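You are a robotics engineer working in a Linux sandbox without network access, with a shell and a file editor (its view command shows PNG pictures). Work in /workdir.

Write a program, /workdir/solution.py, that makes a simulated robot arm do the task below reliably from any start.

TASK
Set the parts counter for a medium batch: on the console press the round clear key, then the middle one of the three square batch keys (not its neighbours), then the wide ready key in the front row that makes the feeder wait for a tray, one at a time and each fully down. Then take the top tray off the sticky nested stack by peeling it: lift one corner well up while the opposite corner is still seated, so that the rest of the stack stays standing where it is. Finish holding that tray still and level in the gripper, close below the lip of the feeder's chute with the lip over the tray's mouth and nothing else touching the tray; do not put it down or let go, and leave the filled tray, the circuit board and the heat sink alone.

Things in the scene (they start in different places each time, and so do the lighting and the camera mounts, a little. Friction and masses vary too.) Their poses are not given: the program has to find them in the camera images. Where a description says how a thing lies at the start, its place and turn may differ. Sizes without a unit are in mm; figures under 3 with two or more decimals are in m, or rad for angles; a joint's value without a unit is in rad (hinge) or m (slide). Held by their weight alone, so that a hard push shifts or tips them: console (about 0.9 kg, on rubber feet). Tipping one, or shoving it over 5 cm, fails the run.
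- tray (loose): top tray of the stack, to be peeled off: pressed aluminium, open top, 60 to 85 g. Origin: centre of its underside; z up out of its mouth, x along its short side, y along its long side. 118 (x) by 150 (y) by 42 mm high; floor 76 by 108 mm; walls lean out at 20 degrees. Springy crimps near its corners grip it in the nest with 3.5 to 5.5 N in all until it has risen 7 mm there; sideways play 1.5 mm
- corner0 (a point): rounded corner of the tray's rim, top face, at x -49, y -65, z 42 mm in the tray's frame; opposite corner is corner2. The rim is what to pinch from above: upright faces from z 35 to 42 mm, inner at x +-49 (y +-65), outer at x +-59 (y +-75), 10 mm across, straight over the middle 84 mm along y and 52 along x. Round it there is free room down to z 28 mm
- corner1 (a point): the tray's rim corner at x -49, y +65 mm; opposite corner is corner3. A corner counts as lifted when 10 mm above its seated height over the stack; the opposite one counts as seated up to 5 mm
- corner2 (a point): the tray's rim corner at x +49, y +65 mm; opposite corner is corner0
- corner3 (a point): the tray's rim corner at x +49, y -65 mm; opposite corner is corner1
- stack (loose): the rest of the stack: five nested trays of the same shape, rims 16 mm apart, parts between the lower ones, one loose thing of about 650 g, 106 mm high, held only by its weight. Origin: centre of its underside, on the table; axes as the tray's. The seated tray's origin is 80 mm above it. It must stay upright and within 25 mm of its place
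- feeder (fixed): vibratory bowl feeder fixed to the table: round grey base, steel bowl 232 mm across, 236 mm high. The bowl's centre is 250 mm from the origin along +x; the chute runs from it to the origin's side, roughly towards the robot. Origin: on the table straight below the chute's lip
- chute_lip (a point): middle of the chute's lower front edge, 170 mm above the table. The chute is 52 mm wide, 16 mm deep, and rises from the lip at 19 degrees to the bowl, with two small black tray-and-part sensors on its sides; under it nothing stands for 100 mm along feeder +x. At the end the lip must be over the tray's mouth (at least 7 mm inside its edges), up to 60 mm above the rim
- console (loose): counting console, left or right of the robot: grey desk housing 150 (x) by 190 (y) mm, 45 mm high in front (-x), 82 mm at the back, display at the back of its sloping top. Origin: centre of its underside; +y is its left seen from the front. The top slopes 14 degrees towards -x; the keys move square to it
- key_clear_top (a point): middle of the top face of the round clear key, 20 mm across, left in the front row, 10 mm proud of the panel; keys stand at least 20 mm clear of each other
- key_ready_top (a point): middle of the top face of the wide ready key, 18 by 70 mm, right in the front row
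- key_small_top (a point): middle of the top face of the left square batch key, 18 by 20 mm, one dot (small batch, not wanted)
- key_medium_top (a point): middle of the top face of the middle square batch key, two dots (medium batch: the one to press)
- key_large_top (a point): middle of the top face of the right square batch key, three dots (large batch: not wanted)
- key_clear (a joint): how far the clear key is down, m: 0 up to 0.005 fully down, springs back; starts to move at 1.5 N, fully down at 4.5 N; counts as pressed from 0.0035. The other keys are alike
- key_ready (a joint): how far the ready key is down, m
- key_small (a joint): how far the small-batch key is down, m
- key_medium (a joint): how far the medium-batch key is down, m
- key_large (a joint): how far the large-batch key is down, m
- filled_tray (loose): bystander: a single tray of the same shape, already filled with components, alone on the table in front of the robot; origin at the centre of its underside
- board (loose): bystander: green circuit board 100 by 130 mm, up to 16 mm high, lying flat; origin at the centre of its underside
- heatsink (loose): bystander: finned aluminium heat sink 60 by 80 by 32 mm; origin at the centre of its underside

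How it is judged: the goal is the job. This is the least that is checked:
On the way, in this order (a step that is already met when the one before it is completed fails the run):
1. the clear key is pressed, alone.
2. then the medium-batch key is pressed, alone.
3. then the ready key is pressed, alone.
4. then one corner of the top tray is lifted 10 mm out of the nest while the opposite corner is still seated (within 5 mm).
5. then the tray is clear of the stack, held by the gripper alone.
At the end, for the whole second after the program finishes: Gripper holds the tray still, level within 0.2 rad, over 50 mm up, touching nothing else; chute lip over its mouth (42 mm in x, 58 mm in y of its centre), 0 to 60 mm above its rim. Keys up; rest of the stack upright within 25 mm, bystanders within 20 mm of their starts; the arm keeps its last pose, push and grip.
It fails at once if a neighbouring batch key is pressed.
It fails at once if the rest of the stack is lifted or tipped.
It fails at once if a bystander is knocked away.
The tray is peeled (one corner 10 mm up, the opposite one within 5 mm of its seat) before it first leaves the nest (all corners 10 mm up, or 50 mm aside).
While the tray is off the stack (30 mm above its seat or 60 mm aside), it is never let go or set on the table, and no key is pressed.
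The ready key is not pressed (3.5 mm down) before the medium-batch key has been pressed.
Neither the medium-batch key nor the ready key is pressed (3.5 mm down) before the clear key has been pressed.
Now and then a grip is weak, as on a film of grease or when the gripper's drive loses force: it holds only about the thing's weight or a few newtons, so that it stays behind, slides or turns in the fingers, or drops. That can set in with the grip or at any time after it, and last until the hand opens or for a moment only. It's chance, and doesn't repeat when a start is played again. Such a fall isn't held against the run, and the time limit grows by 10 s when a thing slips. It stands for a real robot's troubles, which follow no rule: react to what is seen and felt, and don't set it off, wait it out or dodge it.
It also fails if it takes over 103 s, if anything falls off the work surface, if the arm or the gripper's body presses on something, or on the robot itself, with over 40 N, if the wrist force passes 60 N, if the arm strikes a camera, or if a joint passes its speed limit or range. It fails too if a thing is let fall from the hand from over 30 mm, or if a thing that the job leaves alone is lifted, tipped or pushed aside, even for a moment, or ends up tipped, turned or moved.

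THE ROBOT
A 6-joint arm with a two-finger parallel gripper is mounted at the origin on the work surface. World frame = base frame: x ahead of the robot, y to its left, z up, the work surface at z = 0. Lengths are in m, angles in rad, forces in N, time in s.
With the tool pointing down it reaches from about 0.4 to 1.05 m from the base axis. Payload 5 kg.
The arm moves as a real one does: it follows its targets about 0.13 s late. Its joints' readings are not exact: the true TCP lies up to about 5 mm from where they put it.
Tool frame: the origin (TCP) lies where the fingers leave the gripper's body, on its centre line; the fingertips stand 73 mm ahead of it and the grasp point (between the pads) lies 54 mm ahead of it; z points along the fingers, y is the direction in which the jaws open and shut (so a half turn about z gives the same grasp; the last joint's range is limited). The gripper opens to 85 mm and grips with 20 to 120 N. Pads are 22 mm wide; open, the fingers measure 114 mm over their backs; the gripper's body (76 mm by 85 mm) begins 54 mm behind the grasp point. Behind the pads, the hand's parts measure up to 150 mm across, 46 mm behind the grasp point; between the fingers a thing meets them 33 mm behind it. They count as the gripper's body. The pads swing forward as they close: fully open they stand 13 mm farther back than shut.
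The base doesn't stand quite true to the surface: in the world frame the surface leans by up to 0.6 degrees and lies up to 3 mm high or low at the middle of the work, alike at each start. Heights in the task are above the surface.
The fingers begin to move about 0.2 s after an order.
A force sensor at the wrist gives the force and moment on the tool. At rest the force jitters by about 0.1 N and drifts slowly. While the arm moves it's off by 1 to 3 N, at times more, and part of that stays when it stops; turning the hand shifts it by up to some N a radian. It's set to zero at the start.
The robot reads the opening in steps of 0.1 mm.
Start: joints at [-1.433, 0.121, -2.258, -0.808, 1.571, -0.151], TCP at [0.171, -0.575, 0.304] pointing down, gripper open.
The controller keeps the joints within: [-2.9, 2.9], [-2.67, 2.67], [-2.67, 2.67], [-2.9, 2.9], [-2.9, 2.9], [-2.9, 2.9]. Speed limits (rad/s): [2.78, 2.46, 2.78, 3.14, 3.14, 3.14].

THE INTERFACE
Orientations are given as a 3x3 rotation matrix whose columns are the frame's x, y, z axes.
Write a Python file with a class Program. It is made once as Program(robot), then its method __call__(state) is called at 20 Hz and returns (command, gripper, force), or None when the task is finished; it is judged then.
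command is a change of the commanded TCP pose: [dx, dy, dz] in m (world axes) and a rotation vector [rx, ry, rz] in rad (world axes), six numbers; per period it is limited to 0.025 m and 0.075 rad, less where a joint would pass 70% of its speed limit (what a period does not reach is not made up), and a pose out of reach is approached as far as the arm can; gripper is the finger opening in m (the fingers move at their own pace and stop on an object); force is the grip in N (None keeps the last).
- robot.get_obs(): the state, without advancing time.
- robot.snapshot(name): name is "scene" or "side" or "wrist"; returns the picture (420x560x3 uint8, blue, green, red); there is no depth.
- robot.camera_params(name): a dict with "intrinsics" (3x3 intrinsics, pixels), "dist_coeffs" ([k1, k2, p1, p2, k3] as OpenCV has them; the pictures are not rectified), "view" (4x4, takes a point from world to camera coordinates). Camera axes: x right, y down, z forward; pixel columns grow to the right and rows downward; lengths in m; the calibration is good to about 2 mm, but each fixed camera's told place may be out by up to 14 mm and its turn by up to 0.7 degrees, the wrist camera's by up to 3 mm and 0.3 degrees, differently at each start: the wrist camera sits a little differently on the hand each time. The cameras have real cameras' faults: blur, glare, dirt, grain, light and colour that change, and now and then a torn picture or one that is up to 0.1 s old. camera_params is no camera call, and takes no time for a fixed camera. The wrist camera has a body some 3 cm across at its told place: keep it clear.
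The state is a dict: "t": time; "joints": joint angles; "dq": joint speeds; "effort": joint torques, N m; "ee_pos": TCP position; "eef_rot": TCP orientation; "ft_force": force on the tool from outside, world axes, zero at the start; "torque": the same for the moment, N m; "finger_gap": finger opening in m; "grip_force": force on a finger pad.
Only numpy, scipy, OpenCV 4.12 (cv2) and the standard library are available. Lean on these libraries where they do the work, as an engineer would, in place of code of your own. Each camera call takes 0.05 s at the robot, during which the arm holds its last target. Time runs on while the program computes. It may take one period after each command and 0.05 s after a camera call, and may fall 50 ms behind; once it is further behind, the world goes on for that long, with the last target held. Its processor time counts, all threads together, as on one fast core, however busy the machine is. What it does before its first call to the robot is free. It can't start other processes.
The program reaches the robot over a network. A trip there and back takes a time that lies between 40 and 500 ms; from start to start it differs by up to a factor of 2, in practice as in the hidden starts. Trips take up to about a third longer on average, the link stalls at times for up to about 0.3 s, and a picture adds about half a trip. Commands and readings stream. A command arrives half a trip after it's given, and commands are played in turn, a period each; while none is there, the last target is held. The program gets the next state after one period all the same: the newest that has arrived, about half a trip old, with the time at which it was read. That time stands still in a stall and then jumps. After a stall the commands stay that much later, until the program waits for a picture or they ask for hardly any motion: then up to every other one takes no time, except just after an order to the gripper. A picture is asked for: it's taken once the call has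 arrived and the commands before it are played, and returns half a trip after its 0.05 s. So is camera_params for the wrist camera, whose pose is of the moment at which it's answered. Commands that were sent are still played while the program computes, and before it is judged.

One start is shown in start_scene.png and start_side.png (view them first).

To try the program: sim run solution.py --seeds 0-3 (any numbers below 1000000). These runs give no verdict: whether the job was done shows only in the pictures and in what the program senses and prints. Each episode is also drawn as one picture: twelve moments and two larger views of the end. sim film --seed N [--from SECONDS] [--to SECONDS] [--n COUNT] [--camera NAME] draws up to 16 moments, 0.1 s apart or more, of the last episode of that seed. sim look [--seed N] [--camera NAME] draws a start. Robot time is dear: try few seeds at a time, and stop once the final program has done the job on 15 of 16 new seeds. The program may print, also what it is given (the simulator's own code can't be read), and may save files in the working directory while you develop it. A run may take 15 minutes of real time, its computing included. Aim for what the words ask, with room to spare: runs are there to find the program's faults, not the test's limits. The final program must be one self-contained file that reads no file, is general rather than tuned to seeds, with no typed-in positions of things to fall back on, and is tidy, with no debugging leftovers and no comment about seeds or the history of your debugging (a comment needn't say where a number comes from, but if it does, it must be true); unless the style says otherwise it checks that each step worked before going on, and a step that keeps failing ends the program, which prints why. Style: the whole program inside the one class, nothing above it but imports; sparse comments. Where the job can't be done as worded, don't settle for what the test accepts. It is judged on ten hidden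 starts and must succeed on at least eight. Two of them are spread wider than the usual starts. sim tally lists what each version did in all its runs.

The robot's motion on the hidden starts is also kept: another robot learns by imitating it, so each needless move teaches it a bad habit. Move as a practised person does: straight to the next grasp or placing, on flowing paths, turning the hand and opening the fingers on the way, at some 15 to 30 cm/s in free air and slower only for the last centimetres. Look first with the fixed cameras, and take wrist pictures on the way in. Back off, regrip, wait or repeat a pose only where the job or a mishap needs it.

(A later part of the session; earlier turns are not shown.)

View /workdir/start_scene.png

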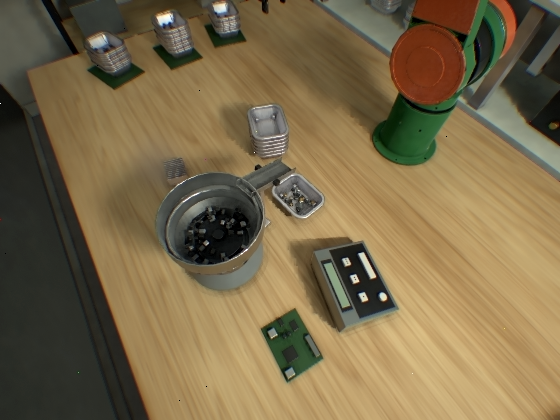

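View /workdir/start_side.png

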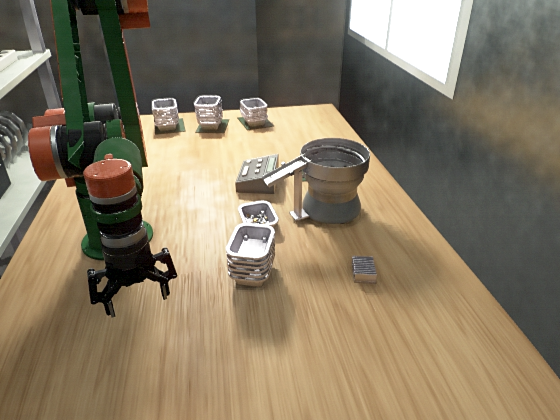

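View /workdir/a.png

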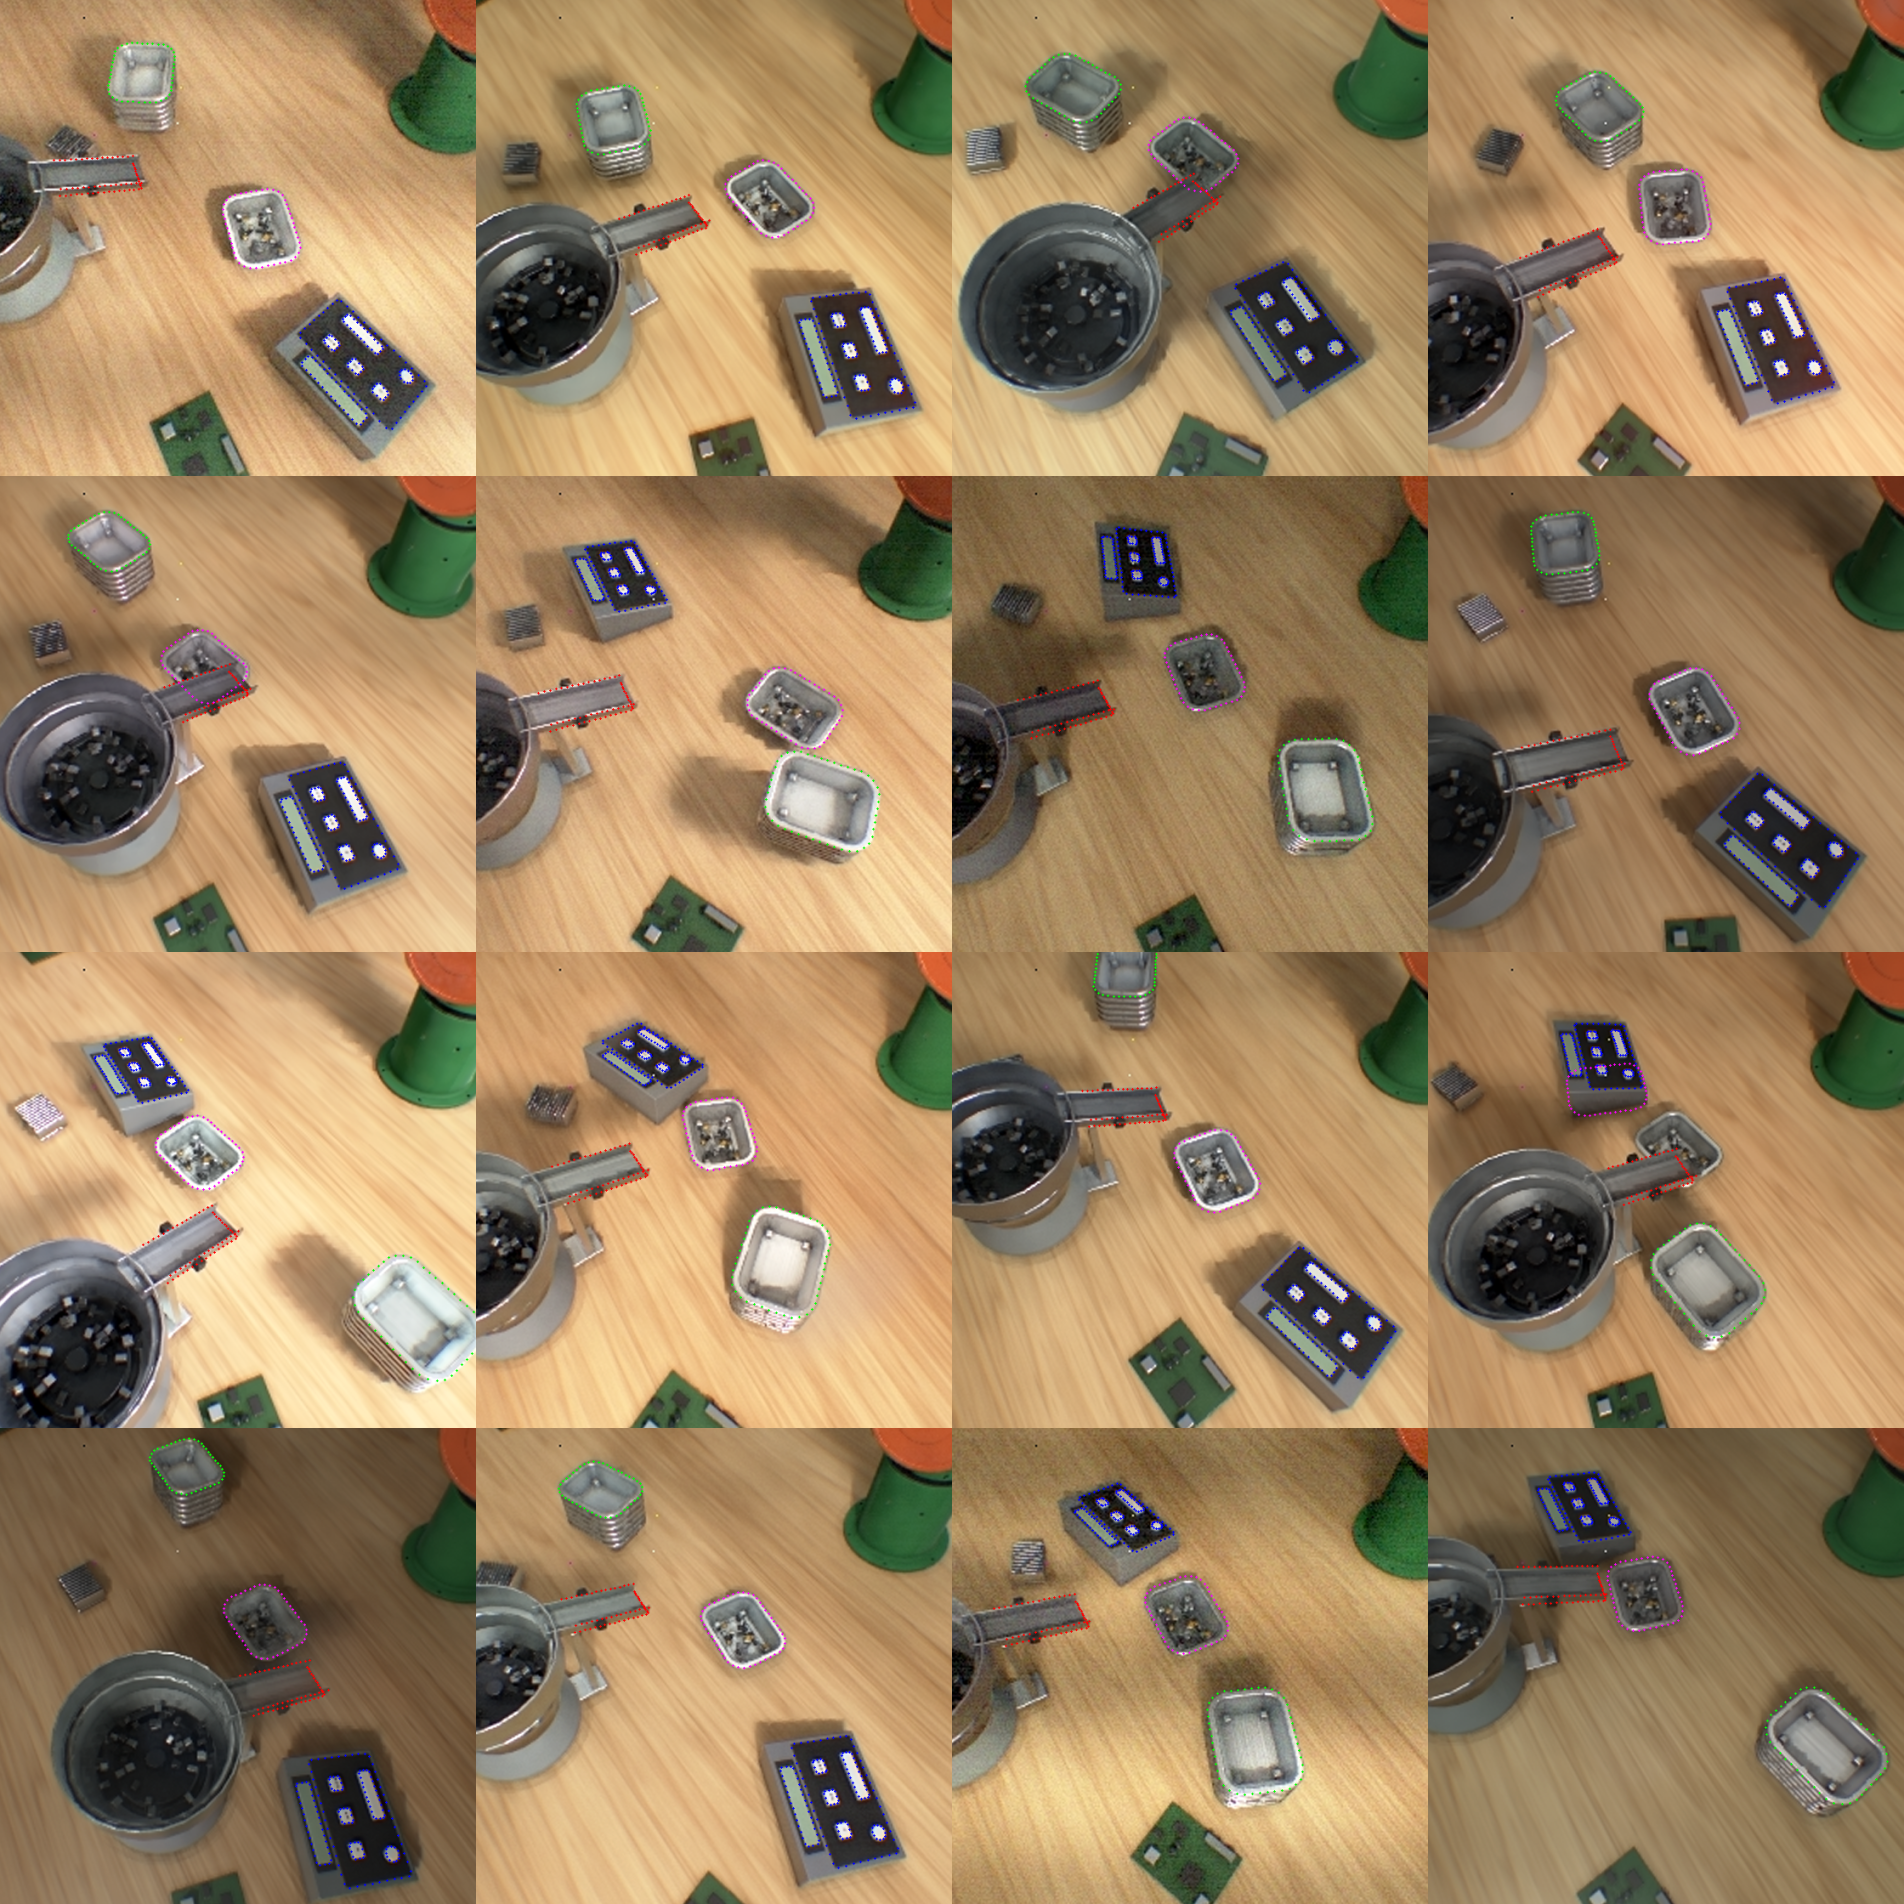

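```bash
cd /workdir; cat > wrap.txt <<'E'


import pickle, time, inspect, os
np.set_printoptions(precision=1, suppress=True, linewidth=160)
_Base = Program
class _Rec:
    def __init__(s, r, L): s.r, s.L = r, L
    def snapshot(s, n):
        im = s.r.snapshot(n); s.L['pics'].append((n, im, s.r.get_obs())); return im
    def camera_params(s, n):
        p = s.r.camera_params(n); s.L['par'][n] = p; return p
    def get_obs(s): return s.r.get_obs()
class Program(_Base):
    def __init__(s, r):
        s.L = dict(st=[], pics=[], par={}, fits=[]); super().__init__(_Rec(r, s.L))
    def phase(s):
        g, n = s.task, []
        while g is not None and getattr(g, 'gi_frame', None) is not None:
            n.append(g.gi_code.co_name); g = g.gi_yieldfrom
        return '/'.join(n[1:])
    def __call__(s, st):
        try: out = super().__call__(st)
        except Exception:
            import traceback; print(traceback.format_exc()); out = None
        s.L['st'].append((dict(st), s.target.copy(), s.phase(), s.opening))
        if out is None:
            s.L['things'] = getattr(s, 'things', None); s.L['surveyed'] = getattr(s, 'surveyed', None); s.L['mount'] = s.mount
            for n in ('scene', 'side'): s.robot.snapshot(n)
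            name = '/workdir/log/r_%d.pkl' % (time.time() * 10 % 1e7); pickle.dump(s.L, open(name, 'wb')); print(name[13:], 't=%.1f' % st['t'])
        return out
    def fit(s, view, outline, guess, *a, **k):
        p, sup = super().fit(view, outline, guess, *a, **k)
        who = inspect.currentframe().f_back.f_code.co_name
        s.L['fits'].append((who, len(s.L['pics']) - 1, {k: v for k, v in view.items() if k != 'image'}, outline, guess, p, sup))
        if who.startswith('sight'):
            d = np.linalg.inv(guess) @ p
            print('%.1f' % s.state['t'], who, 'sup %.2f' % sup, 'd', d[:3, 3] * 1e3, np.degrees(Rotation.from_matrix(d[:3, :3]).as_rotvec()), 'pos', p[:3, 3] * 1e3, 'gap %.1f F %.0f' % (s.state['finger_gap'] * 1e3, s.state['grip_force']))
        return p, sup
    def bottom_out(s, name, *a):
        n = len(s.L['st']); yield from super().bottom_out(name, *a)
        print(name, 'offset %.1f' % (s.touch_offset * 1e3), 'ticks', len(s.L['st']) - n)
E
cat > go.sh <<'E'
cd /workdir; cat solution.py wrap.txt > dev.py; sim run dev.py --seeds $1
E
cat > show.py <<'E'
import sys,glob,pickle,numpy as np
np.set_printoptions(precision=1,suppress=True,linewidth=170)
f=sorted(glob.glob('log/r_*'))[-1] if sys.argv[1]=='-' else 'log/r_%s.pkl'%sys.argv[1]
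L=pickle.load(open(f,'rb'));a,b=float(sys.argv[2]),float(sys.argv[3]);k=int(sys.argv[4]) if len(sys.argv)>4 else 1
for st,T,ph,op in L['st'][::k]:
    if a<=st['t']<=b:
        tip=st['ee_pos']+.073*st['eef_rot'][:,2]
        print('%.2f'%st['t'],ph.split('/',1)[-1][-22:],T[:3,3]*1e3,(tip-T[:3,3])*1e3,'F',st['ft_force'],'M',st['torque']*100,'%.1f %.0f'%(st['finger_gap']*1e3,st['grip_force']))
E
bash go.sh 7
```

```text
seed 7: ran (14.85 s, 0.39 s of it while the program computed)
  peaks (forces smoothed over 0.04 s; joint_speed as a share of its limit): {'wrist_N': 3.24, 'joint_speed': 0.26}
  printed:
    6.0 sight_console sup 1.00 d [-1.1  0.5  0.4] [ 0.1 -0.   0.3] pos [520.5 292.5   0.4] gap 0.0 F 0
    Stopped: the clear key does not bottom out
    r_2227410.pkl t=12.9
seed 7 drawn, picture: /workdir/pics/film_19_7.png
1 run
```

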